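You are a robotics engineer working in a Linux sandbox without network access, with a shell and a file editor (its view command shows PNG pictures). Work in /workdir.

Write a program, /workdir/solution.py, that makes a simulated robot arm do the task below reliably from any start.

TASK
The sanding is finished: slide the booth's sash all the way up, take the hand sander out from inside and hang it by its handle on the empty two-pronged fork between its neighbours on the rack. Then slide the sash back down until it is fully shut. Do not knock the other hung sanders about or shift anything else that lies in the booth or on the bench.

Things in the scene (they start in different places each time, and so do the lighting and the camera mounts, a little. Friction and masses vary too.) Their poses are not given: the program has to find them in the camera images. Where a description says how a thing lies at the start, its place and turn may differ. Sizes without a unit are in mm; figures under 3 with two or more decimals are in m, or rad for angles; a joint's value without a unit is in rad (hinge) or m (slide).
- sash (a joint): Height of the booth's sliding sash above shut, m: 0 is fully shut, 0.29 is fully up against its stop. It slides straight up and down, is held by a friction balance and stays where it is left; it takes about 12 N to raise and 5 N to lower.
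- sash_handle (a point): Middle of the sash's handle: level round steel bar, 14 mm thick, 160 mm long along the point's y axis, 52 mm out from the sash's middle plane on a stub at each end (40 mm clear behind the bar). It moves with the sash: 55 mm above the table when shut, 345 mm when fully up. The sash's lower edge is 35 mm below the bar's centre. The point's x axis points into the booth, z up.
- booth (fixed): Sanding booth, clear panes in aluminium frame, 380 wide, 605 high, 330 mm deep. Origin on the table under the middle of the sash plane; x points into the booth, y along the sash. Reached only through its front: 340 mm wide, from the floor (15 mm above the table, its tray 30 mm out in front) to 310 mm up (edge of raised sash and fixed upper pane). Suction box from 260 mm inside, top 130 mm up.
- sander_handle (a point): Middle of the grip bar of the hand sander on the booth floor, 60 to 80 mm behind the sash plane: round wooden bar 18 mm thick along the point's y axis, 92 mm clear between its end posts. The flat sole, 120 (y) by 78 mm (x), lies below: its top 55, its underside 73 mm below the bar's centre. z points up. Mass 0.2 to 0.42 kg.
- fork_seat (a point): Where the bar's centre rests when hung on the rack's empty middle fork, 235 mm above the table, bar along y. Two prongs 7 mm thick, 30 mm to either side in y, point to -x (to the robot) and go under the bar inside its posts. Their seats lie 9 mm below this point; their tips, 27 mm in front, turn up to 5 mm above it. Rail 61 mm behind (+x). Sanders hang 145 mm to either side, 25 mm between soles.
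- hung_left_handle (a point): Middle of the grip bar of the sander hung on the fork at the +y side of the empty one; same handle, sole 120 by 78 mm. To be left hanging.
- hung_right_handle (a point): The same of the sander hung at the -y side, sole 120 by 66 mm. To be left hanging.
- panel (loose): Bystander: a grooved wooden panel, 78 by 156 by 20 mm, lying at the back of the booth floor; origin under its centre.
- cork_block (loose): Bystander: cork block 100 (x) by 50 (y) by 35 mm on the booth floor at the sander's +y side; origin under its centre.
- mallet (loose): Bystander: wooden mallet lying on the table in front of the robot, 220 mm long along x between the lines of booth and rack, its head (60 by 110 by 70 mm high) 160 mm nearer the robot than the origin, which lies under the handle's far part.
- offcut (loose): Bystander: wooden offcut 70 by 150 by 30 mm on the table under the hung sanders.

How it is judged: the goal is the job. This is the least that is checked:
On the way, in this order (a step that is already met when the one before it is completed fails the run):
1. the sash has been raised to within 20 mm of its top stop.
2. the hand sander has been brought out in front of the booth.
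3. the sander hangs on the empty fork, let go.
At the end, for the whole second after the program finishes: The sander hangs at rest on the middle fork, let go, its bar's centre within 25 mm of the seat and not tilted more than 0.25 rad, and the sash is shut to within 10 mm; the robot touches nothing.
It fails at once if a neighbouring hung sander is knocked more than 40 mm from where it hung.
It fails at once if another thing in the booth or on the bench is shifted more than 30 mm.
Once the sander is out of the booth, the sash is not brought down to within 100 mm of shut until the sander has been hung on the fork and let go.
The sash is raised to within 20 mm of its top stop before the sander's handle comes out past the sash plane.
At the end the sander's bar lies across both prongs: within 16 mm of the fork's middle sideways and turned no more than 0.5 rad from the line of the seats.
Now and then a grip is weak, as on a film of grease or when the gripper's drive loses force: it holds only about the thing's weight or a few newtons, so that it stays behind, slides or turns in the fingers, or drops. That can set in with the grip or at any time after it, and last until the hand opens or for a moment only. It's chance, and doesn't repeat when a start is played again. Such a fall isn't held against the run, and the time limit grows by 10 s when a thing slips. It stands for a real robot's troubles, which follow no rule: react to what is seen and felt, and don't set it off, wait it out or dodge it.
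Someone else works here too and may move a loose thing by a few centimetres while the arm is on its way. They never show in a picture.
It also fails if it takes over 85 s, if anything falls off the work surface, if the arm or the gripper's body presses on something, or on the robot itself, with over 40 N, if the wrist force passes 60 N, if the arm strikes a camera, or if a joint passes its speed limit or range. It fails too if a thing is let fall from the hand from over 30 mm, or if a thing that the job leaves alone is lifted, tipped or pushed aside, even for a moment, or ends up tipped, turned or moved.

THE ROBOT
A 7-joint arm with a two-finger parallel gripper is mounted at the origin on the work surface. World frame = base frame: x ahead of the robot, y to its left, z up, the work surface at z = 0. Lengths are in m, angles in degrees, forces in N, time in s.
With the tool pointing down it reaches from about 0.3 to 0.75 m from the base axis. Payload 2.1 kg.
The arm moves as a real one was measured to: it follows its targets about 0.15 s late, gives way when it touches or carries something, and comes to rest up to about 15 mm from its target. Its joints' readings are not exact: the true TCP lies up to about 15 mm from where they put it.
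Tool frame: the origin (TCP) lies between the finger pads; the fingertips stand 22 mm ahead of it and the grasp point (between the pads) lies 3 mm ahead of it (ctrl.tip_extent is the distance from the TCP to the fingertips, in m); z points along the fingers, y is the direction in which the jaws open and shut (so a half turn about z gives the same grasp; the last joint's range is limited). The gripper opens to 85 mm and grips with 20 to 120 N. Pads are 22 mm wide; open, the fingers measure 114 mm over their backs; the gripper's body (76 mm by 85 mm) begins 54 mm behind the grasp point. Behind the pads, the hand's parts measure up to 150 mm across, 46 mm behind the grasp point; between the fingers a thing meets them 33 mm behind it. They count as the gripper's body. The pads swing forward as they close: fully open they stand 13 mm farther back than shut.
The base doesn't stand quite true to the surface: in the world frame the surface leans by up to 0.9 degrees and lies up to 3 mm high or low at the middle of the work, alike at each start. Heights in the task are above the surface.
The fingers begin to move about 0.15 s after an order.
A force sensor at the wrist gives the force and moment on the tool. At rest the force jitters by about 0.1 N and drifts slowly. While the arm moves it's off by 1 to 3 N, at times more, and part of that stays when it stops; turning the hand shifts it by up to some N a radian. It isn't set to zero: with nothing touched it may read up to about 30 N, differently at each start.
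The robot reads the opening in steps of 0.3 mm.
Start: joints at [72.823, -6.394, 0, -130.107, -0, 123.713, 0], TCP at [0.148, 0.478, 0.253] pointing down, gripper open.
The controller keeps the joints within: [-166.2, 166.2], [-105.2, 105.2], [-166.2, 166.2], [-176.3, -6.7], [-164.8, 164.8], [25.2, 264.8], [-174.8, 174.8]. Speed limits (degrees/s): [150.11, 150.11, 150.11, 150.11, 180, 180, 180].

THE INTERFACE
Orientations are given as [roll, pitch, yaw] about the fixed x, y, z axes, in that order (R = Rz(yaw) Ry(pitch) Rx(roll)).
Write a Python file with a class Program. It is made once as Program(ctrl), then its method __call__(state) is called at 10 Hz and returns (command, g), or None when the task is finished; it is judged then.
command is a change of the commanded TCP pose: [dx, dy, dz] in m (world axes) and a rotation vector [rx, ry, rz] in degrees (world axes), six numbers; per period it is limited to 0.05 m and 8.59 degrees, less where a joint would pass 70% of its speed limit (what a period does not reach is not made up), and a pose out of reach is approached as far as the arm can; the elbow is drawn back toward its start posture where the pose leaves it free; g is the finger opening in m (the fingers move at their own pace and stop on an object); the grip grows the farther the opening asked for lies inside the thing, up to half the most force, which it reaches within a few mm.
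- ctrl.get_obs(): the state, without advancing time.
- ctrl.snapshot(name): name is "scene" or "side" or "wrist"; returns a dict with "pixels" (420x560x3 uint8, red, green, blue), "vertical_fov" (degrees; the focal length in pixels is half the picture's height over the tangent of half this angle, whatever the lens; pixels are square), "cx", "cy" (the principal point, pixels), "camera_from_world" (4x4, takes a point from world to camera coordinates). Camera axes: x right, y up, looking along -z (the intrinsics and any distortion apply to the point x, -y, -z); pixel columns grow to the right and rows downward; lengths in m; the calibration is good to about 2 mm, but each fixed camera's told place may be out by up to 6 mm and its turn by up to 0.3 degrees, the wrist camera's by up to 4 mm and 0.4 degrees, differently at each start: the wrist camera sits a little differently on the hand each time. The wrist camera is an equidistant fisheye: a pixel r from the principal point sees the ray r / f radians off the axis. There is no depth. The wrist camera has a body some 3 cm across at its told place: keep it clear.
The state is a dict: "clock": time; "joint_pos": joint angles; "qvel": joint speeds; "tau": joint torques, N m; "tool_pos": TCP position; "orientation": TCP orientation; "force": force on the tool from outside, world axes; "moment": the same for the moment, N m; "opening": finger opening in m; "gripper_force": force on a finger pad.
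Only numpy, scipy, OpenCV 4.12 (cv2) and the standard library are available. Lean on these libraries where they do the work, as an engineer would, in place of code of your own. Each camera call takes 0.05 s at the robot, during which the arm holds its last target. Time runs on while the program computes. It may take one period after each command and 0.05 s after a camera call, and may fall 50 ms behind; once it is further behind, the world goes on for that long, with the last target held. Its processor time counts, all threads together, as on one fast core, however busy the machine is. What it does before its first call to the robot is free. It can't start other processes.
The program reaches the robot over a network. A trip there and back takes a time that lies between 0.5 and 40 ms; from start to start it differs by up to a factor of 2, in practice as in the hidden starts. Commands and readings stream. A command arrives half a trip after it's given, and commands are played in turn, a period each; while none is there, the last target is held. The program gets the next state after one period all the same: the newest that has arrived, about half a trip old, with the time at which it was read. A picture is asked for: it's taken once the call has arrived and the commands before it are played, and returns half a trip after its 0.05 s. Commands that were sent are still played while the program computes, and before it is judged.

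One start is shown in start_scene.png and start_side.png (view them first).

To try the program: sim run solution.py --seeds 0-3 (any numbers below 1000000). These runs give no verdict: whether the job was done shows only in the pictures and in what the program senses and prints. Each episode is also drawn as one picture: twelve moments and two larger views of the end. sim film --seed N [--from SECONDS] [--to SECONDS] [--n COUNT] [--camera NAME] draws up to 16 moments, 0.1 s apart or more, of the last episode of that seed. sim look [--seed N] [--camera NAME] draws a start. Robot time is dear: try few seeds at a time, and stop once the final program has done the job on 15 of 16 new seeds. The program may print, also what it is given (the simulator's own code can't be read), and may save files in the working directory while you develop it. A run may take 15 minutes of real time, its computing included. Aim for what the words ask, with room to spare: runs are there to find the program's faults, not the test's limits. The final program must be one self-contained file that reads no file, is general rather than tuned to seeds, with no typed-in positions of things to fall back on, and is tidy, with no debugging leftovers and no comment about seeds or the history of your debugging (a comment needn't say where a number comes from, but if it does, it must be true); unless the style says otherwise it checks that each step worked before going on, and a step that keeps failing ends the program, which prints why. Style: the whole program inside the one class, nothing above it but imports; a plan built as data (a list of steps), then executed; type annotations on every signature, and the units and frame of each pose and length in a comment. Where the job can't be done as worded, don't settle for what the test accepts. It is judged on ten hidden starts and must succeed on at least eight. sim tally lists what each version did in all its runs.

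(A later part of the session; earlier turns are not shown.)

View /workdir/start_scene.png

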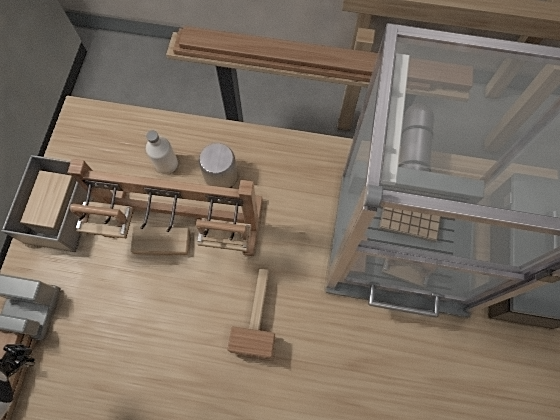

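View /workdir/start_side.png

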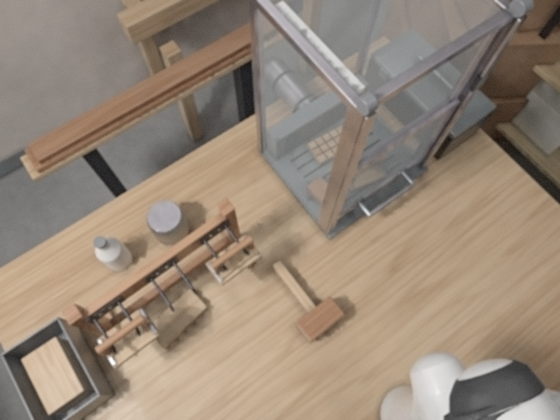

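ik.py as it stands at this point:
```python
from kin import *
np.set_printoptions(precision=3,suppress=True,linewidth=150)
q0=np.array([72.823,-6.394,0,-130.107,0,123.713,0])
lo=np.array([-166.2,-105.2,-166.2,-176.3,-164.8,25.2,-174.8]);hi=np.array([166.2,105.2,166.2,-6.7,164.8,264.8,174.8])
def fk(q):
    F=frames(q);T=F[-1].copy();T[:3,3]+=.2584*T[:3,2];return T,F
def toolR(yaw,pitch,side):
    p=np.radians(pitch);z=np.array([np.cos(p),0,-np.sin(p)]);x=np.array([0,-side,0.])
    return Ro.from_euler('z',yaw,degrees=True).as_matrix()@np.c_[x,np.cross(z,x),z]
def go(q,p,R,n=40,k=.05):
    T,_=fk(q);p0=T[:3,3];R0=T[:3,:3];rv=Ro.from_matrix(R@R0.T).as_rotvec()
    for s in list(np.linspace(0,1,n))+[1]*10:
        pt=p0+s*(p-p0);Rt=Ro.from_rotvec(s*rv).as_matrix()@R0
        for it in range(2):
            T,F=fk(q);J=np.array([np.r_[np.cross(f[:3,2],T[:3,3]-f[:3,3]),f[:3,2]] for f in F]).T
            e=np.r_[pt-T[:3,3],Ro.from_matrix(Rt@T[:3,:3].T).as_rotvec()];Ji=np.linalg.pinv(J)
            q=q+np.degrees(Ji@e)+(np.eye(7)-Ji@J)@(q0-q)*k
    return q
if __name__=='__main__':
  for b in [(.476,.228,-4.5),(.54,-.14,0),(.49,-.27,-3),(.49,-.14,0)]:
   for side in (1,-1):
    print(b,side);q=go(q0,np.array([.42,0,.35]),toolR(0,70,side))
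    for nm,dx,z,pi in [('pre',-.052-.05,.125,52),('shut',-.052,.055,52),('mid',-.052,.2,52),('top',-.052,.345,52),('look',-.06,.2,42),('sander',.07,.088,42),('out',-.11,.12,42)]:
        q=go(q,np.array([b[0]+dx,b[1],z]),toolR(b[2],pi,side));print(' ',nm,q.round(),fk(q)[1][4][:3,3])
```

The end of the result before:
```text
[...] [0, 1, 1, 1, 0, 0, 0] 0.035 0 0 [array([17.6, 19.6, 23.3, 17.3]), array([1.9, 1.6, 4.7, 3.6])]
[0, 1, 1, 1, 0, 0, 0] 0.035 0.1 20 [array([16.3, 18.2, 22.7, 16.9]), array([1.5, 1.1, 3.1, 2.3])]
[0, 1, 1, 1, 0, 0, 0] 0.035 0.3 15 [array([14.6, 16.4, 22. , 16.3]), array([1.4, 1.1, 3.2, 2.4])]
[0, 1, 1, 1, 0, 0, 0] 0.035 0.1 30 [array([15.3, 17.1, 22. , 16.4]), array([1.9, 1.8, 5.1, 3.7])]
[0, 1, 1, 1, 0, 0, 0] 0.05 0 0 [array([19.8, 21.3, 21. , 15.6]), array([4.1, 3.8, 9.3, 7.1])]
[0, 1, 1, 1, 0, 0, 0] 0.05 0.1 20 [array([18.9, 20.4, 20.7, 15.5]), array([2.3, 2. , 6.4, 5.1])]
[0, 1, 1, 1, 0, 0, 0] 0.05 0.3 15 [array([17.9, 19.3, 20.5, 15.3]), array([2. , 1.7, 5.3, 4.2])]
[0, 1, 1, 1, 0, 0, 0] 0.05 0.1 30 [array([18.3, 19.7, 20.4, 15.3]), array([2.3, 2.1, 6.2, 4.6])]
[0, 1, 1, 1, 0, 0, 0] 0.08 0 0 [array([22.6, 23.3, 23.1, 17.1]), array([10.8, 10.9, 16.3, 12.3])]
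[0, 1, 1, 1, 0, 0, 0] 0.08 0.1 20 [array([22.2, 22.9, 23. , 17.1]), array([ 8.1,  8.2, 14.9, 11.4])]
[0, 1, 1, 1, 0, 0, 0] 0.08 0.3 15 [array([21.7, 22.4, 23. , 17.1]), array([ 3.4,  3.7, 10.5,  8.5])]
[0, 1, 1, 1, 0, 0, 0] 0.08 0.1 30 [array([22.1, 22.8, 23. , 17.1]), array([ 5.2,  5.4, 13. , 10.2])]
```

```bash
cd /workdir; cat > ik3.py <<'E'
from ik import *
import pickle,sys
P=pickle.load(open('poses.pkl','rb'))
def at(f,x,y,z): return Ro.from_euler('z',f[2],degrees=True).apply([x,y,z])+[f[0],f[1],0]
W=np.array([0,.5,1,.5,.1,0,0]);K=.03
def go(q,p,R,tr,n=20,hold=3):
    T,_=fk(q);p0=T[:3,3];R0=T[:3,:3];rv=Ro.from_matrix(R@R0.T).as_rotvec()
    for s in list(np.linspace(0,1,n))+[1]*hold:
        pt=p0+s*(p-p0);Rt=Ro.from_rotvec(s*rv).as_matrix()@R0
        for it in range(2):
            T,F=fk(q);J=np.array([np.r_[np.cross(f[:3,2],T[:3,3]-f[:3,3]),f[:3,2]] for f in F]).T
            e=np.r_[pt-T[:3,3],Ro.from_matrix(Rt@T[:3,:3].T).as_rotvec()];Ji=np.linalg.pinv(J)
            z=(q0-q)*W*K+.3*(np.maximum(lo+15-q,0)-np.maximum(q-hi+15,0))
            q=q+np.degrees(Ji@e)+(np.eye(7)-Ji@J)@z/2
        tr.append(q)
    return q
def rng(tr):
    t=np.array(tr);return f'q4 {t[:,3].min():4.0f} q5 {t[:,4].min():4.0f} {t[:,4].max():4.0f} q6 {t[:,5].min():3.0f} {t[:,5].max():3.0f} q7 {np.abs(t[:,6]).max():3.0f} v{np.abs(np.diff(t,axis=0)).max():3.0f}'
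def clear(tr,b):
    m=9
    for q in tr:
        T,F=fk(q);w=F[4][:3,3];z=T[:3,2];el=F[3][:3,3]
        sp=[(T[:3,3]-z*a,.05) for a in (.15,.2,.25,.3)]+[(w,.055),(w+F[5][:3,2]*.07,.055),(w-F[5][:3,2]*.07,.055),(w-F[4][:3,2]*.1,.06)]
        for c,r in sp:
            l=Ro.from_euler('z',-b[2],degrees=True).apply(c-[b[0],b[1],0])
            m=min(m,np.hypot(np.hypot(l[0]+.052,l[2]-.345),max(abs(l[1])-.08,0))-.007-r,np.hypot(max(-.015-l[0],0),max(.31-l[2],0))-r)
    return m
def run(mode,ps,pt,pg,verbose=False):
 for i,(b,r) in enumerate(P):
  if i in (5,13,15) or i>18: continue
  sg=np.sign(b[1])
  side={'p':1,'m':-1,'b':sg,'r':-sg}[mode[0]]
  t1=[];t2=[];t3=[];t4=[];t5=[]
  q=q0
  if mode[1]=='c': q=go(q,np.array([.42,min(b[1],0)*0,.3]),toolR(0,70,side),t1,30,0)
  if mode[1]=='r': q=go(q,np.array([.36,.36,.22]),toolR(40,ps,side),t1,20,0)
  for dx,z,pi,n,h in [(-.12,.17,ps,25,12),(-.052,.055,ps,15,15),(-.052,.345,pt,35,10),(-.11,.37,pt,8,0),(-.09,.2,pg,15,10)]:
      q=go(q,at(b,dx,0,z),toolR(b[2],pi,side),t1,n,h)
  q=go(q,at(b,.08,0,.088),toolR(b[2],pg,side),t2,25,15)
  q=go(q,at(b,.08,0,.108),toolR(b[2],pg,side),t2,5,3)
  q=go(q,at(b,-.09,0,.12),toolR(b[2],pg,side),t2,15,0)
  e=at(r,-.11,0,.24);xc=min(b[0]-.09,r[0]-.10)
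  q=go(q,np.array([xc,0,.24]),toolR(0,68,side),t3,20,0)
  q=go(q,e,toolR(r[2],pg,side),t3,20,15)
  q=go(q,at(r,0,0,.235),toolR(r[2],pg,side),t4,25,25)
  q=go(q,at(r,-.08,0,.31),toolR(r[2],pg,side),t4,10,8)
  q=go(q,np.array([xc,0,.38]),toolR(0,65,side),t5,15,0)
  for dx,z,pi,n,h in [(-.13,.41,pt,15,12),(-.052,.345,pt,15,15),(-.052,.055,ps,35,10)]:
      q=go(q,at(b,dx,0,z),toolR(b[2],pi,side),t5,n,h)
  print(f'{i:2d} {b[1]:5.2f} {clear(t2,b)*1e3:4.0f}',' | '.join(rng(t) for t in (t1,t2,t3,t4,t5)))
for a in sys.argv[1:]:
    m,*x=a.split(',');print(a);run(m,*map(float,x))
E
(python3 ik3.py rc,45,45,38 >a1 & python3 ik3.py rc,42,25,38 >a2 & python3 ik3.py bc,42,25,38 >a3 & python3 ik3.py bc,50,50,38 > a4; wait); cat a1 a2 a3 a4
```

```text
rc,45,45,38
 0  0.23  -59 q4 -162 q5 -122    0 q6 123 167 q7  63 v  7 | q4 -145 q5 -124 -106 q6 147 157 q7  57 v  2 | q4 -160 q5 -119  -20 q6 147 196 q7 116 v 15 | q4 -158 q5  -20   12 q6 185 197 q7 137 v  5 | q4 -154 q5 -123   14 q6 137 185 q7 136 v  8
 1 -0.14  -33 q4 -170 q5   -6   43 q6 124 219 q7  94 v  7 | q4 -164 q5   28   38 q6 209 225 q7  15 v  3 | q4 -163 q5   32  118 q6 220 235 q7  47 v  6 | q4 -135 q5   98  110 q6 221 232 q7  47 v  1 | q4 -141 q5  110  156 q6 167 241 q7 101 v 18
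 2  0.23  -59 q4 -170 q5 -121    0 q6 123 166 q7  63 v  7 | q4 -160 q5 -127  -96 q6 142 151 q7  60 v  2 | q4 -174 q5 -112  -42 q6 142 180 q7 108 v 13 | q4 -167 q5  -53  -23 q6 173 193 q7 120 v  5 | q4 -168 q5  -46   -4 q6 128 210 q7 121 v  6
 3 -0.16  -24 q4 -174 q5  -13   43 q6 124 223 q7  94 v  8 | q4 -169 q5   25   34 q6 212 229 q7  20 v  3 | q4 -166 q5   28  119 q6 220 234 q7  47 v  7 | q4 -137 q5   95  108 q6 218 229 q7  47 v  2 | q4 -146 q5  108  145 q6 146 239 q7  66 v  7
 4  0.27  -60 q4 -165 q5 -117    0 q6 123 165 q7  63 v  6 | q4 -151 q5 -121  -98 q6 143 153 q7  57 v  2 | q4 -165 q5 -112  -37 q6 143 186 q7 114 v 13 | q4 -157 q5  -37   -7 q6 178 191 q7 131 v  4 | q4 -159 q5  -84   -2 q6 134 212 q7 131 v 10
 6  0.22  -59 q4 -164 q5 -132    0 q6 123 172 q7  63 v  8 | q4 -149 q5 -133 -116 q6 150 159 q7  62 v  2 | q4 -173 q5 -130  -36 q6 146 179 q7 118 v 20 | q4 -167 q5  -43  -13 q6 172 191 q7 130 v  5 | q4 -167 q5  -49   -1 q6 130 217 q7 130 v  6
 7 -0.32  -52 q4 -166 q5   -7   51 q6 124 203 q7  94 v  7 | q4 -150 q5   44   53 q6 194 210 q7  29 v  3 | q4 -153 q5   50  118 q6 209 234 q7  55 v  6 | q4 -152 q5   78  100 q6 214 224 q7  55 v  3 | q4 -141 q5   55  150 q6 202 236 q7  88 v  8
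 8  0.33  -60 q4 -166 q5 -117    0 q6 123 166 q7  63 v  7 | q4 -149 q5 -121  -98 q6 143 153 q7  57 v  2 | q4 -169 q5 -112  -42 q6 143 195 q7  95 v 12 | q4 -161 q5  -51  -13 q6 182 197 q7 118 v  5 | q4 -163 q5 -126   -2 q6 131 182 q7 118 v  9
 9 -0.25  -52 q4 -165 q5   -6   52 q6 124 204 q7  94 v  7 | q4 -150 q5   44   53 q6 195 211 q7  29 v  2 | q4 -151 q5   50  115 q6 210 236 q7  53 v  5 | q4 -146 q5   80  100 q6 210 221 q7  53 v  3 | q4 -141 q5   83  152 q6 150 236 q7  90 v 39
10  0.29  -59 q4 -167 q5 -113    0 q6 123 163 q7  63 v  6 | q4 -153 q5 -119  -92 q6 141 150 q7  57 v  2 | q4 -172 q5 -107  -43 q6 141 193 q7  88 v 11 | q4 -167 q5  -64  -29 q6 179 201 q7 105 v  6 | q4 -167 q5 -114  -11 q6 129 179 q7 105 v  5
11  0.21  -60 q4 -162 q5 -126    0 q6 123 169 q7  63 v  7 | q4 -146 q5 -127 -109 q6 148 158 q7  59 v  2 | q4 -161 q5 -123  -18 q6 148 190 q7 126 v 15 | q4 -157 q5  -18   10 q6 181 192 q7 141 v  5 | q4 -154 q5 -127   12 q6 131 181 q7 141 v 36
12 -0.21  -31 q4 -173 q5  -10   41 q6 124 219 q7  94 v  7 | q4 -167 q5   27   36 q6 208 225 q7  13 v  3 | q4 -166 q5   31  121 q6 217 232 q7  55 v  7 | q4 -152 q5   81  103 q6 218 227 q7  55 v  3 | q4 -146 q5  103  141 q6 142 241 q7  67 v  7
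14 -0.19  -41 q4 -170 q5   -6   43 q6 124 213 q7  94 v  6 | q4 -162 q5   32   40 q6 203 219 q7  15 v  3 | q4 -162 q5   37  121 q6 215 232 q7  56 v  7 | q4 -154 q5   73   98 q6 214 223 q7  56 v  3 | q4 -142 q5   98  148 q6 168 241 q7  99 v  8
16 -0.21  -34 q4 -173 q5   -9   41 q6 124 218 q7  94 v  7 | q4 -168 q5   28   36 q6 206 223 q7  10 v  3 | q4 -169 q5   32  124 q6 216 231 q7  59 v  7 | q4 -162 q5   69   99 q6 217 225 q7  59 v  3 | q4 -150 q5   99  137 q6 143 246 q7  64 v  7
17  0.32  -58 q4 -160 q5 -112    0 q6 123 165 q7  63 v  6 | q4 -137 q5 -114 -100 q6 147 157 q7  52 v  2 | q4 -169 q5 -112  -39 q6 147 181 q7 116 v 12 | q4 -161 q5  -42  -11 q6 174 190 q7 130 v  4 | q4 -163 q5 -114   -2 q6 132 175 q7 131 v  6
18 -0.13   48 q4 -169 q5 -145    0 q6 124 230 q7 224 v 15 | q4 -164 q5  -22   -2 q6 215 232 q7  93 v  3 | q4 -171 q5  -74  -14 q6 146 232 q7 186 v 30 | q4 -167 q5  -41  -31 q6 182 200 q7 163 v  6 | q4 -164 q5  -41   22 q6 128 227 q7 159 v 11
rc,42,25,38
 0  0.23  -59 q4 -163 q5 -125    0 q6 123 168 q7  63 v  8 | q4 -146 q5 -124 -106 q6 147 158 q7  57 v  2 | q4 -160 q5 -119  -21 q6 147 196 q7 115 v 14 | q4 -158 q5  -21   12 q6 185 197 q7 136 v  5 | q4 -160 q5  -24   13 q6 137 209 q7 135 v  8
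 1 -0.14  -31 q4 -171 q5  -10   35 q6 124 221 q7  94 v  7 | q4 -164 q5   26   37 q6 208 225 q7  18 v  3 | q4 -163 q5   32  119 q6 218 234 q7  47 v  7 | q4 -135 q5   98  110 q6 221 232 q7  47 v  1 | q4 -148 q5  110  143 q6 149 241 q7  66 v  7
 2  0.23  -59 q4 -171 q5 -122    0 q6 123 167 q7  66 v  7 | q4 -161 q5 -127  -97 q6 142 152 q7  61 v  2 | q4 -174 q5 -112  -43 q6 142 179 q7 107 v 13 | q4 -167 q5  -55  -25 q6 173 193 q7 120 v  5 | q4 -170 q5  -31   -7 q6 128 210 q7 120 v  6
 3 -0.16  -23 q4 -175 q5  -17   36 q6 124 226 q7  94 v  8 | q4 -169 q5   24   34 q6 212 229 q7  22 v  3 | q4 -166 q5   28  119 q6 219 233 q7  47 v  7 | q4 -137 q5   95  108 q6 218 229 q7  47 v  2 | q4 -152 q5  108  146 q6 150 239 q7  71 v  7
 4  0.27  -59 q4 -166 q5 -120    0 q6 123 166 q7  63 v  7 | q4 -151 q5 -121  -98 q6 143 154 q7  57 v  2 | q4 -165 q5 -112  -38 q6 143 186 q7 113 v 12 | q4 -156 q5  -39   -8 q6 178 191 q7 130 v  4 | q4 -164 q5  -28   -4 q6 134 205 q7 130 v  7
 6  0.22  -59 q4 -165 q5 -135    0 q6 123 173 q7  65 v 10 | q4 -149 q5 -134 -116 q6 150 160 q7  62 v  2 | q4 -173 q5 -130  -37 q6 146 179 q7 117 v 18 | q4 -167 q5  -44  -14 q6 172 191 q7 129 v  5 | q4 -167 q5  -19   -2 q6 130 217 q7 129 v  6
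 7 -0.32  -46 q4 -167 q5   -7   37 q6 124 205 q7  94 v  7 | q4 -152 q5   36   47 q6 193 208 q7  22 v  3 | q4 -154 q5   44  125 q6 205 228 q7  55 v  9 | q4 -152 q5   77  100 q6 215 224 q7  55 v  3 | q4 -141 q5  100  152 q6 172 236 q7  96 v  8
 8  0.33  -60 q4 -167 q5 -119    0 q6 123 167 q7  63 v  7 | q4 -149 q5 -120  -98 q6 144 154 q7  57 v  2 | q4 -169 q5 -112  -42 q6 144 195 q7  94 v 12 | q4 -161 q5  -52  -14 q6 182 198 q7 117 v  5 | q4 -165 q5  -28   -4 q6 131 205 q7 117 v  7
 9 -0.25  -46 q4 -166 q5   -6   37 q6 124 206 q7  94 v  7 | q4 -152 q5   36   47 q6 194 209 q7  22 v  3 | q4 -153 q5   45  122 q6 207 230 q7  53 v  8 | q4 -146 q5   80  100 q6 212 221 q7  53 v  2 | q4 -135 q5  100  154 q6 172 235 q7  97 v  8
10  0.29  -59 q4 -168 q5 -116    0 q6 123 164 q7  63 v  7 | q4 -153 q5 -119  -93 q6 141 151 q7  57 v  2 | q4 -172 q5 -107  -44 q6 141 193 q7  86 v 11 | q4 -167 q5  -66  -30 q6 179 201 q7 105 v  6 | q4 -167 q5  -43  -14 q6 129 203 q7 105 v  5
11  0.21  -60 q4 -163 q5 -129    0 q6 123 170 q7  63 v  8 | q4 -147 q5 -127 -109 q6 149 159 q7  59 v  2 | q4 -160 q5 -123  -20 q6 149 190 q7 124 v 15 | q4 -157 q5  -19    9 q6 181 192 q7 140 v  5 | q4 -161 q5  -23   11 q6 137 212 q7 140 v  8
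12 -0.21  -29 q4 -174 q5  -14   33 q6 124 222 q7  94 v  7 | q4 -167 q5   26   35 q6 207 224 q7  16 v  3 | q4 -166 q5   30  122 q6 216 231 q7  55 v  7 | q4 -152 q5   81  103 q6 218 227 q7  55 v  3 | q4 -151 q5  103  142 q6 148 241 q7  67 v  7
14 -0.19  -37 q4 -171 q5   -7   33 q6 124 216 q7  94 v  7 | q4 -163 q5   29   39 q6 202 218 q7  13 v  3 | q4 -163 q5   35  123 q6 211 230 q7  56 v  8 | q4 -154 q5   73   98 q6 214 223 q7  56 v  3 | q4 -147 q5   98  142 q6 144 241 q7  65 v  8
16 -0.21  -31 q4 -175 q5  -13   32 q6 124 220 q7  94 v  7 | q4 -168 q5   26   35 q6 205 222 q7  13 v  3 | q4 -169 q5   31  125 q6 214 231 q7  59 v  8 | q4 -162 q5   69   99 q6 217 225 q7  59 v  3 | q4 -162 q5   28  137 q6 193 245 q7  54 v 18
17  0.32  -58 q4 -161 q5 -117    0 q6 123 166 q7  63 v  7 | q4 -137 q5 -114 -100 q6 147 158 q7  52 v  2 | q4 -168 q5 -112  -39 q6 147 181 q7 115 v 12 | q4 -161 q5  -43  -12 q6 174 190 q7 130 v  4 | q4 -163 q5  -31   -3 q6 132 201 q7 130 v  6
18 -0.13   48 q4 -170 q5  -42    0 q6 124 234 q7 111 v  5 | q4 -163 q5  -26  -16 q6 217 234 q7  98 v  2 | q4 -173 q5  -42  -18 q6 150 234 q7 164 v  8 | q4 -167 q5  -41  -31 q6 182 200 q7 161 v  6 | q4 -167 q5  -42  -16 q6 128 231 q7 159 v 10
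bc,42,25,38
 0  0.23    7 q4 -166 q5  -22    0 q6 124 208 q7 166 v  7 | q4 -156 q5  -19   -8 q6 195 205 q7 164 v  3 | q4 -161 q5  -39   -1 q6 157 205 q7 164 v 19 | q4 -159 q5   -1   25 q6 185 197 q7  47 v  5 | q4 -160 q5  -11   26 q6 137 208 q7 165 v  9
 1 -0.14    6 q4 -168 q5  -57   24 q6 123 221 q7 155 v 20 | q4 -165 q5   14   25 q6 208 220 q7 164 v  3 | q4 -172 q5   14   67 q6 146 220 q7 163 v 30 | q4 -157 q5    3   33 q6 164 180 q7  45 v  3 | q4 -169 q5   -5   14 q6 129 221 q7 162 v  6
 2  0.23    8 q4 -176 q5  -16    2 q6 124 208 q7 168 v  6 | q4 -170 q5  -12    2 q6 187 209 q7 166 v  3 | q4 -179 q5  -27    3 q6 149 201 q7 165 v 10 | q4 -171 q5  -22    3 q6 174 193 q7  49 v  5 | q4 -170 q5   -7   14 q6 128 208 q7 167 v  7
 3 -0.16   48 q4 -169 q5  -80    0 q6 123 238 q7  85 v  6 | q4 -164 q5  -51  -28 q6 221 236 q7  91 v  2 | q4 -170 q5 -150  -37 q6 196 236 q7  95 v 43 | q4 -134 q5 -118 -105 q6 207 224 q7  94 v  2 | q4 -161 q5 -142  -29 q6 220 240 q7  94 v  9
 4  0.27    8 q4 -170 q5  -17    0 q6 124 204 q7 166 v  6 | q4 -161 q5  -13   -1 q6 188 203 q7 165 v  3 | q4 -169 q5  -28   -1 q6 154 200 q7 165 v 13 | q4 -159 q5  -12   14 q6 178 191 q7  45 v  4 | q4 -164 q5  -10   14 q6 134 204 q7 166 v  8
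 6  0.22    6 q4 -169 q5  -28    0 q6 124 216 q7 164 v  8 | q4 -161 q5  -24  -12 q6 203 214 q7 164 v  3 | q4 -174 q5  -56  -12 q6 147 214 q7 163 v 21 | q4 -167 q5  -39   -9 q6 173 191 q7  59 v  5 | q4 -167 q5  -13    1 q6 130 216 q7 164 v  6
 7 -0.32    8 q4 -163 q5  -51   14 q6 123 206 q7 159 v  5 | q4 -154 q5    8   18 q6 193 203 q7 164 v  3 | q4 -170 q5    8   37 q6 154 203 q7 164 v 16 | q4 -168 q5   -6   20 q6 177 194 q7  50 v  5 | q4 -163 q5   -7   13 q6 135 205 q7 165 v  6
 8  0.33    8 q4 -171 q5  -17    0 q6 124 203 q7 166 v  6 | q4 -159 q5  -14   -2 q6 188 202 q7 165 v  3 | q4 -173 q5  -27   -2 q6 152 199 q7 165 v 12 | q4 -165 q5  -23    5 q6 183 197 q7  61 v  5 | q4 -165 q5   -9   11 q6 131 203 q7 166 v  8
 9 -0.25    8 q4 -162 q5  -48   16 q6 123 206 q7 160 v  5 | q4 -154 q5    8   19 q6 194 204 q7 164 v  3 | q4 -167 q5    8   38 q6 155 203 q7 164 v 17 | q4 -162 q5  -12   14 q6 179 193 q7  48 v  5 | q4 -159 q5  -13   12 q6 135 206 q7 165 v  7
10  0.29    8 q4 -172 q5  -13    3 q6 124 200 q7 167 v  6 | q4 -162 q5  -10    3 q6 183 202 q7 166 v  3 | q4 -176 q5  -24    3 q6 151 195 q7 165 v 11 | q4 -173 q5  -22   -0 q6 180 199 q7  58 v  6 | q4 -168 q5  -12    9 q6 130 200 q7 166 v  7
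11  0.21    7 q4 -167 q5  -24    0 q6 124 211 q7 165 v  7 | q4 -158 q5  -21  -10 q6 198 209 q7 164 v  3 | q4 -161 q5  -43   -2 q6 156 208 q7 164 v 20 | q4 -158 q5   -1   22 q6 180 192 q7  40 v  5 | q4 -161 q5  -12   23 q6 137 211 q7 165 v  8
12 -0.21   48 q4 -169 q5  -84    0 q6 123 242 q7  78 v  9 | q4 -161 q5  -59  -34 q6 220 235 q7  89 v  2 | q4 -169 q5 -151  -44 q6 197 235 q7  89 v 29 | q4 -147 q5 -119 -105 q6 189 216 q7  82 v  5 | q4 -157 q5 -144  -36 q6 216 240 q7  92 v  8
14 -0.19    7 q4 -167 q5  -53   18 q6 123 215 q7 158 v  7 | q4 -164 q5   10   21 q6 201 213 q7 164 v  3 | q4 -173 q5   10   51 q6 148 212 q7 164 v 18 | q4 -166 q5    9   39 q6 180 196 q7  70 v  5 | q4 -167 q5    0   12 q6 131 215 q7 165 v  7
16 -0.21    7 q4 -172 q5  -62   19 q6 123 220 q7 157 v 15 | q4 -169 q5   10   22 q6 204 218 q7 164 v  3 | q4 -179 q5   10   59 q6 140 217 q7 163 v 19 | q4 -171 q5   29   58 q6 176 200 q7  84 v  6 | q4 -171 q5   10   32 q6 125 220 q7 165 v  5
17  0.32    9 q4 -164 q5  -24    0 q6 124 200 q7 165 v  8 | q4 -147 q5  -17   -8 q6 189 198 q7 164 v  3 | q4 -171 q5  -32   -7 q6 153 198 q7 164 v 15 | q4 -164 q5  -17   10 q6 175 190 q7  44 v  4 | q4 -163 q5  -11   11 q6 132 200 q7 165 v  7
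18 -0.13   48 q4 -167 q5  -65    0 q6 123 230 q7  96 v 20 | q4 -163 q5  -25  -13 q6 216 233 q7  91 v  2 | q4 -172 q5  -50  -17 q6 149 233 q7  91 v 11 | q4 -166 q5  -51  -41 q6 181 201 q7  15 v  7 | q4 -166 q5  -51  -16 q6 127 231 q7  88 v 11
bc,50,50,38
 0  0.23    7 q4 -164 q5  -39    0 q6 124 200 q7 172 v  7 | q4 -156 q5  -21   -8 q6 195 205 q7 164 v  3 | q4 -161 q5  -39   -1 q6 157 205 q7 164 v 19 | q4 -159 q5   -1   25 q6 185 197 q7  47 v  5 | q4 -153 q5 -119   26 q6 132 185 q7 217 v  9
 1 -0.14    6 q4 -165 q5  -47   27 q6 123 211 q7 154 v  8 | q4 -165 q5   14   25 q6 207 220 q7 164 v  3 | q4 -172 q5   14   67 q6 146 220 q7 163 v 30 | q4 -157 q5    3   33 q6 164 180 q7  45 v  3 | q4 -164 q5   -4   45 q6 129 214 q7 165 v  6
 2  0.23    8 q4 -173 q5  -29    0 q6 124 203 q7 174 v  6 | q4 -170 q5  -14    2 q6 187 209 q7 166 v  3 | q4 -179 q5  -27    3 q6 149 201 q7 165 v 10 | q4 -171 q5  -22    3 q6 174 193 q7  49 v  5 | q4 -169 q5  -26   13 q6 128 203 q7 168 v  7
 3 -0.16    7 q4 -170 q5  -55   29 q6 123 216 q7 151 v 15 | q4 -170 q5   15   25 q6 211 225 q7 164 v  4 | q4 -173 q5   14   72 q6 148 225 q7 166 v 29 | q4 -157 q5    2   30 q6 169 184 q7  48 v  4 | q4 -163 q5   -5   27 q6 131 218 q7 161 v  7
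 4  0.27    8 q4 -167 q5  -33    0 q6 124 198 q7 174 v  6 | q4 -161 q5  -15   -1 q6 188 203 q7 165 v  3 | q4 -169 q5  -28   -1 q6 154 200 q7 165 v 13 | q4 -159 q5  -12   14 q6 178 191 q7  45 v  4 | q4 -159 q5  -44   14 q6 134 198 q7 172 v  8
 6  0.22    6 q4 -166 q5  -39    0 q6 124 208 q7 166 v  7 | q4 -161 q5  -25  -12 q6 203 214 q7 164 v  3 | q4 -174 q5  -56  -12 q6 147 214 q7 163 v 21 | q4 -167 q5  -39   -9 q6 173 191 q7  59 v  5 | q4 -167 q5 -128    2 q6 122 173 q7 213 v  6
 7 -0.32    8 q4 -161 q5  -47   17 q6 123 198 q7 161 v  4 | q4 -154 q5    8   18 q6 193 203 q7 164 v  3 | q4 -170 q5    8   37 q6 154 203 q7 164 v 16 | q4 -168 q5   -6   20 q6 177 194 q7  50 v  5 | q4 -163 q5   -7  116 q6 135 177 q7 218 v  6
 8  0.33    8 q4 -168 q5  -34    0 q6 124 198 q7 174 v  6 | q4 -159 q5  -15   -2 q6 188 202 q7 165 v  3 | q4 -173 q5  -27   -2 q6 152 199 q7 165 v 12 | q4 -165 q5  -23    5 q6 183 197 q7  61 v  5 | q4 -163 q5  -44   10 q6 131 198 q7 172 v  8
 9 -0.25    8 q4 -160 q5  -44   20 q6 123 198 q7 162 v  4 | q4 -154 q5    8   19 q6 194 204 q7 164 v  3 | q4 -167 q5    8   38 q6 155 203 q7 164 v 17 | q4 -162 q5  -12   14 q6 179 193 q7  48 v  5 | q4 -159 q5  -13  116 q6 135 179 q7 217 v  7
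10  0.29    8 q4 -169 q5  -29    0 q6 124 196 q7 176 v  5 | q4 -162 q5  -11    3 q6 183 202 q7 166 v  3 | q4 -176 q5  -24    3 q6 151 195 q7 165 v 11 | q4 -173 q5  -22   -0 q6 180 199 q7  58 v  6 | q4 -168 q5  -38    9 q6 130 196 q7 172 v  7
11  0.21    7 q4 -164 q5  -39    0 q6 124 203 q7 170 v  7 | q4 -158 q5  -22  -10 q6 198 209 q7 164 v  3 | q4 -161 q5  -43   -2 q6 156 208 q7 164 v 20 | q4 -158 q5   -1   22 q6 180 192 q7  40 v  5 | q4 -153 q5 -122   23 q6 130 180 q7 216 v  8
12 -0.21    7 q4 -168 q5  -53   25 q6 123 212 q7 155 v  8 | q4 -168 q5   12   23 q6 206 220 q7 164 v  3 | q4 -173 q5   12   66 q6 146 219 q7 163 v 26 | q4 -167 q5   13   43 q6 173 192 q7  63 v  5 | q4 -166 q5    0   42 q6 130 214 q7 165 v  6
14 -0.19    7 q4 -164 q5  -47   23 q6 123 207 q7 161 v  6 | q4 -164 q5   10   21 q6 201 213 q7 164 v  3 | q4 -173 q5   10   51 q6 148 212 q7 164 v 18 | q4 -166 q5    9   39 q6 180 196 q7  70 v  5 | q4 -166 q5   -1   69 q6 131 208 q7 184 v  7
16 -0.21    7 q4 -169 q5  -53   23 q6 123 211 q7 158 v  8 | q4 -169 q5   10   22 q6 204 218 q7 164 v  3 | q4 -179 q5   10   59 q6 140 217 q7 163 v 19 | q4 -171 q5   29   58 q6 176 200 q7  84 v  6 | q4 -171 q5    8   59 q6 125 213 q7 174 v  7
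17  0.32    9 q4 -164 q5  -41    0 q6 124 193 q7 174 v  8 | q4 -147 q5  -19   -8 q6 189 198 q7 165 v  3 | q4 -171 q5  -32   -7 q6 153 198 q7 164 v 15 | q4 -164 q5  -17   10 q6 175 190 q7  44 v  4 | q4 -163 q5 -109   10 q6 132 175 q7 215 v  7
18 -0.13   -8 q4 -163 q5 -160    0 q6 123 217 q7  84 v 27 | q4 -149 q5 -152 -141 q6 149 164 q7  11 v  3 | q4 -169 q5 -152  -54 q6 138 165 q7  53 v  8 | q4 -157 q5 -112  -85 q6 158 163 q7  35 v  4 | q4 -162 q5  -85   28 q6 122 219 q7 145 v 10
```

```bash
cd /workdir; cat > ik4.py <<'E'
import sys
src=open('ik3.py').read().split('def clear')[0];exec(src)
def spheres(q):
    T,F=fk(q);w=F[4][:3,3];z=T[:3,2];R5=F[4][:3,:3];R7=F[6][:3,:3]
    return [(T[:3,3]-z*a,.046) for a in (.1,.15,.2,.25,.3)]+[(w+R5@[0,.08,0],.05),(w+R5@[0,-.01,0],.05),(w+R5@[0,.08,-.08],.04),(w+R5@[0,.06,-.16],.045),(F[6][:3,3]+R7@[.042,.042,.082],.03)]
def clear(tr,b):
    m=9
    for q in tr:
        for c,r in spheres(q):
            l=Ro.from_euler('z',-b[2],degrees=True).apply(c-[b[0],b[1],0])
            m=min(m,np.hypot(np.hypot(l[0]+.052,l[2]-.345),max(abs(l[1])-.08,0))-.007-r,np.hypot(max(-.015-l[0],0),max(.31-l[2],0))-r)
    return m
def low(tr): return min(c[2]-r for q in tr[::2] for c,r in spheres(q)[3:9])
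def spin(R,a): return R@Ro.from_euler('z',a,degrees=True).as_matrix()
def run(mode,ps,pt,pg,a1=0):
 for i,(b,r) in enumerate(P):
  if i in (5,13,15) or i>22: continue
  sg=np.sign(b[1])
  if (mode[2]=='+')!=(sg>0): continue
  side={'p':1,'m':-1,'b':sg,'r':-sg}[mode[0]]
  t1=[];t2=[];t3=[];t4=[];t5=[]
  q=q0
  if mode[1]=='c': q=go(q,np.array([.42,min(b[1],0)*0,.3]),toolR(0,70,side),t1,30,0)
  if mode[1]=='C': q=go(q,np.array([.42,.1,.3]),toolR(10,65,side),t1,20,0)
  if mode[1]=='s':
      q=go(q,np.array([.33,.42,.2]),toolR(a1,35,-1),t1,20,0)
      q=go(q,at(b,-.14,.03,.17),spin(toolR(a1/2,ps,-1),90),t1,12,0)
  for dx,z,pi,n,h in [(-.12,.17,ps,25,12),(-.052,.055,ps,15,15),(-.052,.345,pt,35,10),(-.11,.37,pt,8,0),(-.09,.2,pg,15,10)]:
      q=go(q,at(b,dx,0,z),toolR(b[2],pi,side),t1,n,h)
  q=go(q,at(b,.08,0,.088),toolR(b[2],pg,side),t2,25,15);q7=q[6]
  q=go(q,at(b,.08,0,.108),toolR(b[2],pg,side),t2,5,3)
  q=go(q,at(b,-.09,0,.12),toolR(b[2],pg,side),t2,15,0)
  e=at(r,-.11,0,.24);xc=min(b[0]-.09,r[0]-.10)
  q=go(q,np.array([xc,0,.24]),toolR(0,pg+25,side),t3,20,0)
  q=go(q,e,toolR(r[2],pg,side),t3,20,15)
  q=go(q,at(r,0,0,.235),toolR(r[2],pg,side),t4,25,25)
  q=go(q,at(r,-.08,0,.31),toolR(r[2],pg,side),t4,10,8)
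  q=go(q,np.array([xc,0,.38]),toolR(0,65,side),t5,15,0)
  for dx,z,pi,n,h in [(-.13,.41,pt,15,12),(-.052,.345,pt,15,15),(-.052,.055,ps,35,10)]:
      q=go(q,at(b,dx,0,z),toolR(b[2],pi,side),t5,n,h)
  print(f'{i:2d} {b[1]:5.2f} {clear(t2,b)*1e3:4.0f} {q7:4.0f} {low(t1)*1e3:3.0f} {low(t2)*1e3:3.0f} {low(t5)*1e3:3.0f}',' | '.join(rng(t) for t in (t1,t2,t3,t4,t5)))
for a in sys.argv[1:]:
    m,*x=a.split(',');print(a);run(m,*map(float,x))
E
(python3 ik4.py bC-,45,30,38 rC-,45,30,38 >a1 & python3 ik4.py bC+,45,30,38 bC+,45,30,28  >a2 & python3 ik4.py bs+,42,30,38,30 >a3 & python3 ik4.py bs+,42,30,38,50 > a4; wait); cat a1 a2 a3 a4
```

```text
bC-,45,30,38
 1 -0.14    4 -164 140 170 158 q4 -167 q5  -60   26 q6 124 217 q7 155 v 20 | q4 -165 q5   14   25 q6 207 220 q7 164 v  3 | q4 -174 q5   14   78 q6 151 220 q7 165 v 33 | q4 -157 q5    7   36 q6 164 180 q7  48 v  3 | q4 -166 q5   -2   19 q6 129 219 q7 162 v  6
 3 -0.16   33  -85 118 123 143 q4 -170 q5  -93    0 q6 124 232 q7  84 v  5 | q4 -164 q5  -51  -28 q6 221 236 q7  91 v  2 | q4 -174 q5  -94  -33 q6 156 236 q7  91 v 51 | q4 -154 q5  -73  -50 q6 159 173 q7  24 v  6 | q4 -168 q5  -53   10 q6 127 222 q7 149 v  7
 7 -0.32    5 -163 136 170 164 q4 -167 q5  -53   13 q6 124 203 q7 159 v  5 | q4 -154 q5    8   18 q6 193 203 q7 164 v  3 | q4 -170 q5    8   42 q6 161 203 q7 164 v 16 | q4 -167 q5    2   30 q6 177 194 q7  58 v  5 | q4 -163 q5   -1   22 q6 135 203 q7 165 v  6
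 9 -0.25    5 -163 137 170 164 q4 -165 q5  -50   16 q6 124 203 q7 160 v  5 | q4 -154 q5    8   19 q6 194 204 q7 164 v  3 | q4 -168 q5    8   43 q6 161 204 q7 164 v 17 | q4 -162 q5   -4   25 q6 179 193 q7  56 v  5 | q4 -159 q5   -5   21 q6 135 203 q7 165 v  7
12 -0.21   33  -81 110 119 125 q4 -170 q5  -96    0 q6 124 238 q7  75 v  8 | q4 -161 q5  -59  -35 q6 220 235 q7  89 v  2 | q4 -171 q5 -142  -43 q6 196 235 q7  89 v 29 | q4 -148 q5 -115 -100 q6 189 217 q7  77 v  7 | q4 -156 q5 -143  -37 q6 217 240 q7  91 v  7
14 -0.19    4 -164 140 170 164 q4 -168 q5  -55   19 q6 124 212 q7 159 v  7 | q4 -164 q5   10   21 q6 201 213 q7 164 v  3 | q4 -174 q5   10   57 q6 154 212 q7 164 v 17 | q4 -165 q5   14   47 q6 180 196 q7  76 v  5 | q4 -166 q5    4   21 q6 130 213 q7 165 v  7
16 -0.21    4 -164 140 170 164 q4 -171 q5  -63   20 q6 124 217 q7 157 v 11 | q4 -169 q5   10   22 q6 204 218 q7 164 v  3 | q4 -180 q5   10   64 q6 145 217 q7 163 v 19 | q4 -170 q5   33   63 q6 175 200 q7  89 v  6 | q4 -171 q5   12   36 q6 124 218 q7 165 v  5
18 -0.13   33  -90 125 128 119 q4 -167 q5  -71    0 q6 124 225 q7  95 v 18 | q4 -163 q5  -25  -12 q6 216 233 q7  91 v  2 | q4 -174 q5  -45  -17 q6 156 233 q7  91 v  7 | q4 -166 q5  -48  -38 q6 181 201 q7  17 v  6 | q4 -165 q5  -48  -19 q6 127 227 q7  84 v 11
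19 -0.22    3 -164 140 170 158 q4 -167 q5  -58   28 q6 124 216 q7 156 v 16 | q4 -161 q5   16   26 q6 207 219 q7 164 v  3 | q4 -177 q5   15   77 q6 149 219 q7 164 v 34 | q4 -166 q5   11   43 q6 165 185 q7  55 v  4 | q4 -168 q5   -2   20 q6 128 217 q7 163 v  6
20 -0.31    6 -163 135 169 164 q4 -167 q5  -52   10 q6 124 201 q7 159 v  5 | q4 -154 q5    5   16 q6 190 201 q7 165 v  3 | q4 -168 q5    5   37 q6 162 201 q7 164 v 15 | q4 -163 q5   -6   27 q6 186 199 q7  70 v  6 | q4 -159 q5   -7   19 q6 135 201 q7 165 v  8
22 -0.15   33  -82 113 119 107 q4 -166 q5  -86    0 q6 124 229 q7  78 v  4 | q4 -159 q5  -46  -28 q6 216 232 q7  88 v  2 | q4 -174 q5 -102  -33 q6 148 232 q7  88 v 22 | q4 -160 q5 -112  -79 q6 164 166 q7  37 v  5 | q4 -164 q5  -79  -35 q6 121 234 q7  77 v  9
rC-,45,30,38
 1 -0.14  -36   -1 150 182 186 q4 -172 q5  -10   39 q6 124 218 q7  96 v  7 | q4 -164 q5   27   37 q6 209 225 q7  17 v  3 | q4 -164 q5   32  112 q6 222 232 q7  47 v  6 | q4 -135 q5   98  110 q6 221 232 q7  47 v  1 | q4 -145 q5  110  143 q6 151 241 q7  60 v  7
 3 -0.16  -28    4 146 177 186 q4 -175 q5  -16   40 q6 124 223 q7  96 v  8 | q4 -169 q5   25   34 q6 212 229 q7  21 v  3 | q4 -167 q5   28  112 q6 220 231 q7  47 v  6 | q4 -137 q5   95  108 q6 218 229 q7  47 v  2 | q4 -149 q5  108  145 q6 153 239 q7  66 v  7
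 7 -0.32  -48  -14 162 196 186 q4 -170 q5   -6   38 q6 124 203 q7  96 v  7 | q4 -152 q5   37   47 q6 193 208 q7  23 v  3 | q4 -156 q5   45  117 q6 207 225 q7  55 v  6 | q4 -152 q5   77  100 q6 215 224 q7  55 v  3 | q4 -141 q5  100  152 q6 176 236 q7  90 v  8
 9 -0.25  -48  -14 162 196 186 q4 -169 q5   -5   38 q6 124 204 q7  96 v  7 | q4 -152 q5   37   48 q6 194 209 q7  23 v  3 | q4 -154 q5   45  115 q6 208 227 q7  53 v  5 | q4 -146 q5   80  100 q6 211 221 q7  53 v  2 | q4 -135 q5  100  154 q6 176 235 q7  91 v  8
12 -0.21  -35   -0 150 182 186 q4 -176 q5  -13   36 q6 124 219 q7  96 v  7 | q4 -167 q5   26   35 q6 207 224 q7  15 v  3 | q4 -167 q5   30  115 q6 219 229 q7  55 v  6 | q4 -152 q5   81  103 q6 218 227 q7  55 v  3 | q4 -148 q5  103  141 q6 151 241 q7  62 v  7
14 -0.19  -42   -6 156 189 186 q4 -172 q5   -7   36 q6 124 213 q7  96 v  6 | q4 -163 q5   30   39 q6 202 218 q7  13 v  3 | q4 -164 q5   36  116 q6 216 228 q7  56 v  6 | q4 -154 q5   73   98 q6 214 223 q7  56 v  3 | q4 -145 q5   98  142 q6 143 241 q7  68 v  8
16 -0.21  -37   -2 152 185 186 q4 -176 q5  -11   36 q6 124 218 q7  96 v  7 | q4 -168 q5   27   35 q6 205 223 q7  12 v  3 | q4 -170 q5   31  118 q6 217 229 q7  59 v  7 | q4 -162 q5   69   99 q6 217 225 q7  59 v  3 | q4 -150 q5   92  137 q6 149 246 q7  61 v  9
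18 -0.13   52   94 112 123 118 q4 -171 q5  -55    0 q6 124 229 q7 121 v  5 | q4 -163 q5  -26  -15 q6 216 234 q7  98 v  2 | q4 -175 q5  -38  -18 q6 157 234 q7 161 v  6 | q4 -167 q5  -41  -31 q6 182 200 q7 161 v  6 | q4 -165 q5  -41  -19 q6 128 227 q7 159 v 10
19 -0.22  -38   -2 150 183 186 q4 -171 q5   -9   40 q6 124 217 q7  96 v  8 | q4 -161 q5   28   39 q6 208 225 q7  17 v  3 | q4 -163 q5   34  112 q6 224 233 q7  53 v  5 | q4 -148 q5   90  108 q6 221 232 q7  53 v  2 | q4 -142 q5  104  139 q6 152 243 q7  57 v  7
20 -0.31  -48  -16 164 196 186 q4 -170 q5   -6   39 q6 124 201 q7  96 v  6 | q4 -152 q5   38   47 q6 190 205 q7  25 v  3 | q4 -156 q5   46  119 q6 203 224 q7  58 v  7 | q4 -152 q5   64   94 q6 209 218 q7  58 v  3 | q4 -139 q5   94  155 q6 177 235 q7  90 v 10
22 -0.15  -33    2 146 177 186 q4 -171 q5  -14   45 q6 124 221 q7  96 v  9 | q4 -162 q5   27   38 q6 213 231 q7  24 v  3 | q4 -162 q5   31  109 q6 222 236 q7  58 v  5 | q4 -159 q5   65   95 q6 213 224 q7  60 v  4 | q4 -147 q5   95  144 q6 157 243 q7  64 v  8
bC+,45,30,38
 0  0.23   52  164 116 117 116 q4 -164 q5  -28    0 q6 124 205 q7 166 v  6 | q4 -156 q5  -19   -8 q6 195 205 q7 164 v  3 | q4 -162 q5  -43   -8 q6 164 205 q7 164 v 20 | q4 -158 q5  -13   17 q6 185 197 q7  58 v  5 | q4 -157 q5  -19   18 q6 137 205 q7 165 v  9
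 2  0.23   52  163 116 117 117 q4 -173 q5  -21    0 q6 124 206 q7 169 v  5 | q4 -170 q5  -12    2 q6 187 209 q7 166 v  3 | q4 -180 q5  -32    3 q6 155 201 q7 165 v 10 | q4 -171 q5  -27   -1 q6 174 193 q7  52 v  5 | q4 -169 q5  -13   11 q6 128 206 q7 167 v  6
 4  0.27   52  163 116 117 116 q4 -167 q5  -22    0 q6 124 202 q7 167 v  5 | q4 -161 q5  -13   -1 q6 188 203 q7 165 v  3 | q4 -171 q5  -33   -1 q6 160 200 q7 165 v 12 | q4 -158 q5  -20    7 q6 178 191 q7  51 v  4 | q4 -162 q5  -17    8 q6 134 202 q7 166 v  8
 6  0.22   52  164 115 117 116 q4 -167 q5  -34    0 q6 124 213 q7 164 v  6 | q4 -161 q5  -24  -12 q6 203 214 q7 164 v  3 | q4 -175 q5  -62  -12 q6 152 214 q7 163 v 20 | q4 -167 q5  -45  -15 q6 172 191 q7  64 v  5 | q4 -167 q5  -19   -3 q6 130 214 q7 164 v  6
 8  0.33   52  163 116 117 116 q4 -167 q5  -22    0 q6 124 201 q7 167 v  5 | q4 -159 q5  -14   -2 q6 188 202 q7 165 v  3 | q4 -174 q5  -34   -2 q6 158 200 q7 165 v 12 | q4 -164 q5  -30    0 q6 183 197 q7  66 v  5 | q4 -163 q5  -16    7 q6 132 201 q7 166 v  8
10  0.29   52  163 116 117 116 q4 -169 q5  -18    0 q6 124 199 q7 168 v  5 | q4 -162 q5  -10    3 q6 183 202 q7 166 v  3 | q4 -177 q5  -30    3 q6 158 196 q7 165 v 10 | q4 -172 q5  -29   -6 q6 180 199 q7  63 v  6 | q4 -168 q5  -19    5 q6 131 199 q7 167 v  6
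11  0.21   52  164 116 117 116 q4 -165 q5  -30    0 q6 124 208 q7 165 v  6 | q4 -158 q5  -21  -10 q6 198 209 q7 164 v  3 | q4 -162 q5  -48  -10 q6 163 208 q7 164 v 22 | q4 -157 q5  -14   14 q6 181 192 q7  50 v  5 | q4 -159 q5  -19   15 q6 137 208 q7 165 v  8
17  0.32   52  163 116 116 116 q4 -163 q5  -27    0 q6 124 197 q7 165 v  7 | q4 -147 q5  -17   -8 q6 189 198 q7 164 v  3 | q4 -172 q5  -37   -7 q6 159 199 q7 164 v 15 | q4 -163 q5  -26    2 q6 175 190 q7  51 v  4 | q4 -163 q5  -19    6 q6 132 197 q7 165 v  7
21  0.24   52  163 116 117 117 q4 -163 q5  -27    0 q6 124 204 q7 166 v  6 | q4 -155 q5  -19   -8 q6 194 204 q7 164 v  3 | q4 -166 q5  -45   -8 q6 163 211 q7 164 v 18 | q4 -162 q5  -84  -45 q6 204 213 q7 148 v  6 | q4 -147 q5 -143  -14 q6 197 256 q7 245 v 18
bC+,45,30,28
 0  0.23   89  163 116  69 116 q4 -164 q5  -27    0 q6 124 205 q7 169 v  6 | q4 -159 q5   -4    9 q6 203 212 q7 164 v  3 | q4 -165 q5  -72    9 q6 178 233 q7 164 v 31 | q4 -151 q5  -68  -50 q6 223 233 q7 125 v  3 | q4 -149 q5 -150  -14 q6 197 252 q7 243 v 16
 2  0.23   89  163 116  69 117 q4 -173 q5  -20    2 q6 124 206 q7 174 v  5 | q4 -172 q5    3   21 q6 193 214 q7 166 v  3 | q4 -185 q5  -53   22 q6 170 211 q7 165 v 11 | q4 -170 q5  -52  -19 q6 185 206 q7  62 v  4 | q4 -172 q5  -25   -2 q6 128 206 q7 167 v  7
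 4  0.27   89  163 116  69 117 q4 -167 q5  -21    1 q6 124 202 q7 172 v  5 | q4 -163 q5    1   15 q6 195 209 q7 165 v  3 | q4 -176 q5  -70   16 q6 175 245 q7 165 v 15 | q4 -146 q5  -81  -63 q6 230 242 q7 130 v  2 | q4 -152 q5 -139   -8 q6 197 258 q7 250 v 12
 6  0.22   89  163 115  69 116 q4 -167 q5  -33    0 q6 124 214 q7 167 v  6 | q4 -164 q5   -8    6 q6 213 221 q7 164 v  2 | q4 -176 q5 -115    6 q6 195 239 q7 195 v 26 | q4 -156 q5  -86  -65 q6 232 239 q7 127 v  2 | q4 -155 q5 -128  -18 q6 191 259 q7 231 v 10
 8  0.33   89  163 116  69 117 q4 -167 q5  -21    0 q6 124 201 q7 171 v  5 | q4 -161 q5    1   15 q6 195 208 q7 165 v  3 | q4 -179 q5  -63   15 q6 173 239 q7 164 v 12 | q4 -157 q5  -73  -53 q6 227 238 q7 124 v  3 | q4 -151 q5 -132   -9 q6 197 261 q7 251 v 13
10  0.29   89  163 116  69 119 q4 -169 q5  -17    4 q6 124 199 q7 173 v  5 | q4 -164 q5    4   20 q6 189 207 q7 166 v  3 | q4 -182 q5  -65   20 q6 174 248 q7 165 v 13 | q4 -164 q5  -76  -52 q6 226 242 q7 122 v  4 | q4 -158 q5 -131   -6 q6 197 262 q7 255 v 14
11  0.21   89  163 116  69 116 q4 -165 q5  -29    0 q6 124 208 q7 168 v  6 | q4 -161 q5   -6    8 q6 207 215 q7 164 v  2 | q4 -165 q5  -83    8 q6 180 242 q7 164 v 40 | q4 -146 q5  -76  -59 q6 228 239 q7 129 v  2 | q4 -151 q5 -157  -16 q6 197 248 q7 247 v 15
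17  0.32   89  163 116  69 117 q4 -163 q5  -27    0 q6 124 197 q7 169 v  7 | q4 -149 q5   -3    8 q6 197 204 q7 164 v  2 | q4 -174 q5  -75    8 q6 172 247 q7 164 v 18 | q4 -150 q5  -84  -65 q6 233 244 q7 129 v  2 | q4 -146 q5 -134  -15 q6 196 257 q7 253 v 11
21  0.24   89  163 116  69 117 q4 -163 q5  -27    0 q6 124 204 q7 169 v  6 | q4 -157 q5   -4    9 q6 202 210 q7 164 v  2 | q4 -168 q5  -72    9 q6 176 232 q7 164 v 28 | q4 -165 q5  -48  -27 q6 220 232 q7 114 v  3 | q4 -158 q5 -134  -14 q6 197 256 q7 245 v 22
bs+,42,30,38,30
 0  0.23   44  178 176 130 103 q4 -155 q5 -142    0 q6  73 165 q7 240 v 10 | q4 -154 q5 -153 -142 q6  76 103 q7 184 v  2 | q4 -158 q5 -153  -94 q6  81 150 q7 183 v  3 | q4 -147 q5 -110  -98 q6 150 212 q7 157 v  5 | q4 -150 q5 -115   -9 q6 198 262 q7 243 v  9
 2  0.23   52  163 176 117 103 q4 -169 q5 -125    0 q6 124 187 q7 250 v 10 | q4 -170 q5  -25    2 q6 187 209 q7 174 v  3 | q4 -180 q5  -32    3 q6 155 201 q7 165 v 10 | q4 -171 q5  -27   -1 q6 174 193 q7  52 v  5 | q4 -169 q5  -12   11 q6 128 208 q7 168 v  6
 4  0.27   52  163 176 117 103 q4 -160 q5 -125    0 q6 124 188 q7 243 v 10 | q4 -160 q5  -19   -1 q6 188 203 q7 168 v  3 | q4 -171 q5  -33   -1 q6 160 200 q7 165 v 12 | q4 -158 q5  -20    7 q6 178 191 q7  51 v  4 | q4 -162 q5  -17    8 q6 134 204 q7 167 v  8
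 6  0.22   48  175 176 127 118 q4 -160 q5 -141    0 q6  77 164 q7 249 v 10 | q4 -159 q5 -154 -141 q6  84 108 q7 180 v  2 | q4 -170 q5 -154  -87 q6  88 150 q7 180 v  4 | q4 -161 q5  -97  -64 q6 150 184 q7 121 v 12 | q4 -162 q5 -156  -40 q6  92 159 q7 190 v  5
 8  0.33   52  163 176 117 103 q4 -159 q5 -125    0 q6 124 188 q7 242 v 10 | q4 -159 q5  -17   -2 q6 188 202 q7 167 v  3 | q4 -174 q5  -34   -2 q6 158 200 q7 165 v 12 | q4 -164 q5  -30    0 q6 183 197 q7  66 v  5 | q4 -163 q5  -15    7 q6 132 203 q7 166 v  8
10  0.29   52  163 176 117 103 q4 -162 q5 -125    0 q6 124 183 q7 243 v 10 | q4 -162 q5  -18    3 q6 183 202 q7 171 v  3 | q4 -177 q5  -30    3 q6 158 196 q7 165 v 10 | q4 -172 q5  -29   -6 q6 180 199 q7  63 v  6 | q4 -168 q5  -19    5 q6 131 200 q7 167 v  6
11  0.21   46  177 176 129 120 q4 -157 q5 -141    0 q6  73 166 q7 243 v 10 | q4 -156 q5 -153 -141 q6  79 105 q7 182 v  2 | q4 -158 q5 -153  -94 q6  84 152 q7 182 v  3 | q4 -147 q5 -100  -65 q6 153 190 q7 135 v 23 | q4 -151 q5 -155  -42 q6  89 172 q7 192 v  5
17  0.32   43  178 176 131 123 q4 -148 q5 -141    0 q6  77 161 q7 231 v 10 | q4 -144 q5 -151 -142 q6  76 103 q7 185 v  2 | q4 -166 q5 -151  -89 q6  81 151 q7 185 v  4 | q4 -155 q5  -94  -63 q6 152 186 q7 115 v  5 | q4 -158 q5 -152  -39 q6  90 163 q7 198 v  6
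21  0.24   44  178 176 130 122 q4 -153 q5 -142    0 q6  73 165 q7 238 v 10 | q4 -152 q5 -152 -142 q6  76 103 q7 184 v  2 | q4 -159 q5 -153  -93 q6  81 140 q7 184 v  4 | q4 -156 q5 -121  -96 q6 141 179 q7 162 v  6 | q4 -153 q5 -154  -45 q6  87 177 q7 195 v 13
bs+,42,30,38,50
 0  0.23   44  178 176 130 103 q4 -154 q5 -174    0 q6  77 174 q7 241 v 19 | q4 -154 q5 -153 -142 q6  76 103 q7 184 v  2 | q4 -158 q5 -153  -94 q6  81 150 q7 183 v  3 | q4 -147 q5 -110  -98 q6 150 212 q7 157 v  5 | q4 -150 q5 -115   -9 q6 198 262 q7 243 v  9
 2  0.23  -10  211 176 172 126 q4 -166 q5 -174    0 q6 124 174 q7 251 v 19 | q4 -167 q5 -155  -93 q6  68 160 q7 235 v  3 | q4 -176 q5 -156  -86 q6  68 149 q7 188 v  5 | q4 -162 q5 -102  -66 q6 150 183 q7 128 v 13 | q4 -164 q5 -160  -40 q6  72 159 q7 196 v  5
 4  0.27   52  163 176 117 103 q4 -160 q5 -174    0 q6 124 188 q7 244 v 19 | q4 -160 q5  -24   -1 q6 188 203 q7 172 v  3 | q4 -171 q5  -33   -1 q6 160 200 q7 165 v 12 | q4 -158 q5  -20    7 q6 178 191 q7  51 v  4 | q4 -162 q5  -17    8 q6 134 204 q7 167 v  8
 6  0.22   48  175 176 127 118 q4 -160 q5 -174    0 q6  79 174 q7 251 v 19 | q4 -159 q5 -154 -141 q6  84 108 q7 180 v  2 | q4 -170 q5 -154  -87 q6  88 150 q7 180 v  4 | q4 -161 q5  -97  -64 q6 150 184 q7 121 v 12 | q4 -162 q5 -156  -40 q6  92 159 q7 190 v  5
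 8  0.33   52  163 176 117 103 q4 -159 q5 -174    0 q6 124 188 q7 242 v 19 | q4 -159 q5  -19   -2 q6 188 202 q7 168 v  3 | q4 -174 q5  -34   -2 q6 158 200 q7 165 v 12 | q4 -164 q5  -30    0 q6 183 197 q7  66 v  5 | q4 -163 q5  -15    7 q6 132 203 q7 166 v  8
10  0.29   52  163 176 117 103 q4 -161 q5 -174    0 q6 124 183 q7 244 v 19 | q4 -161 q5  -24    3 q6 183 202 q7 176 v  3 | q4 -177 q5  -30    3 q6 158 196 q7 165 v 10 | q4 -172 q5  -29   -6 q6 180 199 q7  63 v  6 | q4 -168 q5  -19    5 q6 131 200 q7 167 v  6
11  0.21   46  177 176 129 120 q4 -156 q5 -174    0 q6  76 174 q7 244 v 19 | q4 -156 q5 -153 -141 q6  79 105 q7 182 v  2 | q4 -158 q5 -153  -94 q6  84 152 q7 182 v  3 | q4 -147 q5 -100  -65 q6 153 190 q7 135 v 23 | q4 -151 q5 -155  -42 q6  89 172 q7 192 v  5
17  0.32   43  178 176 131 123 q4 -151 q5 -174    0 q6  77 174 q7 232 v 19 | q4 -144 q5 -151 -141 q6  77 103 q7 185 v  2 | q4 -166 q5 -151  -89 q6  81 151 q7 185 v  4 | q4 -155 q5  -94  -63 q6 152 186 q7 115 v  5 | q4 -158 q5 -152  -39 q6  90 163 q7 198 v  6
21  0.24   44  178 176 130 122 q4 -153 q5 -174    0 q6  76 174 q7 239 v 19 | q4 -152 q5 -152 -142 q6  76 103 q7 184 v  2 | q4 -159 q5 -153  -93 q6  81 140 q7 184 v  4 | q4 -156 q5 -121  -96 q6 141 179 q7 162 v  6 | q4 -153 q5 -154  -45 q6  87 177 q7 195 v 13
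```

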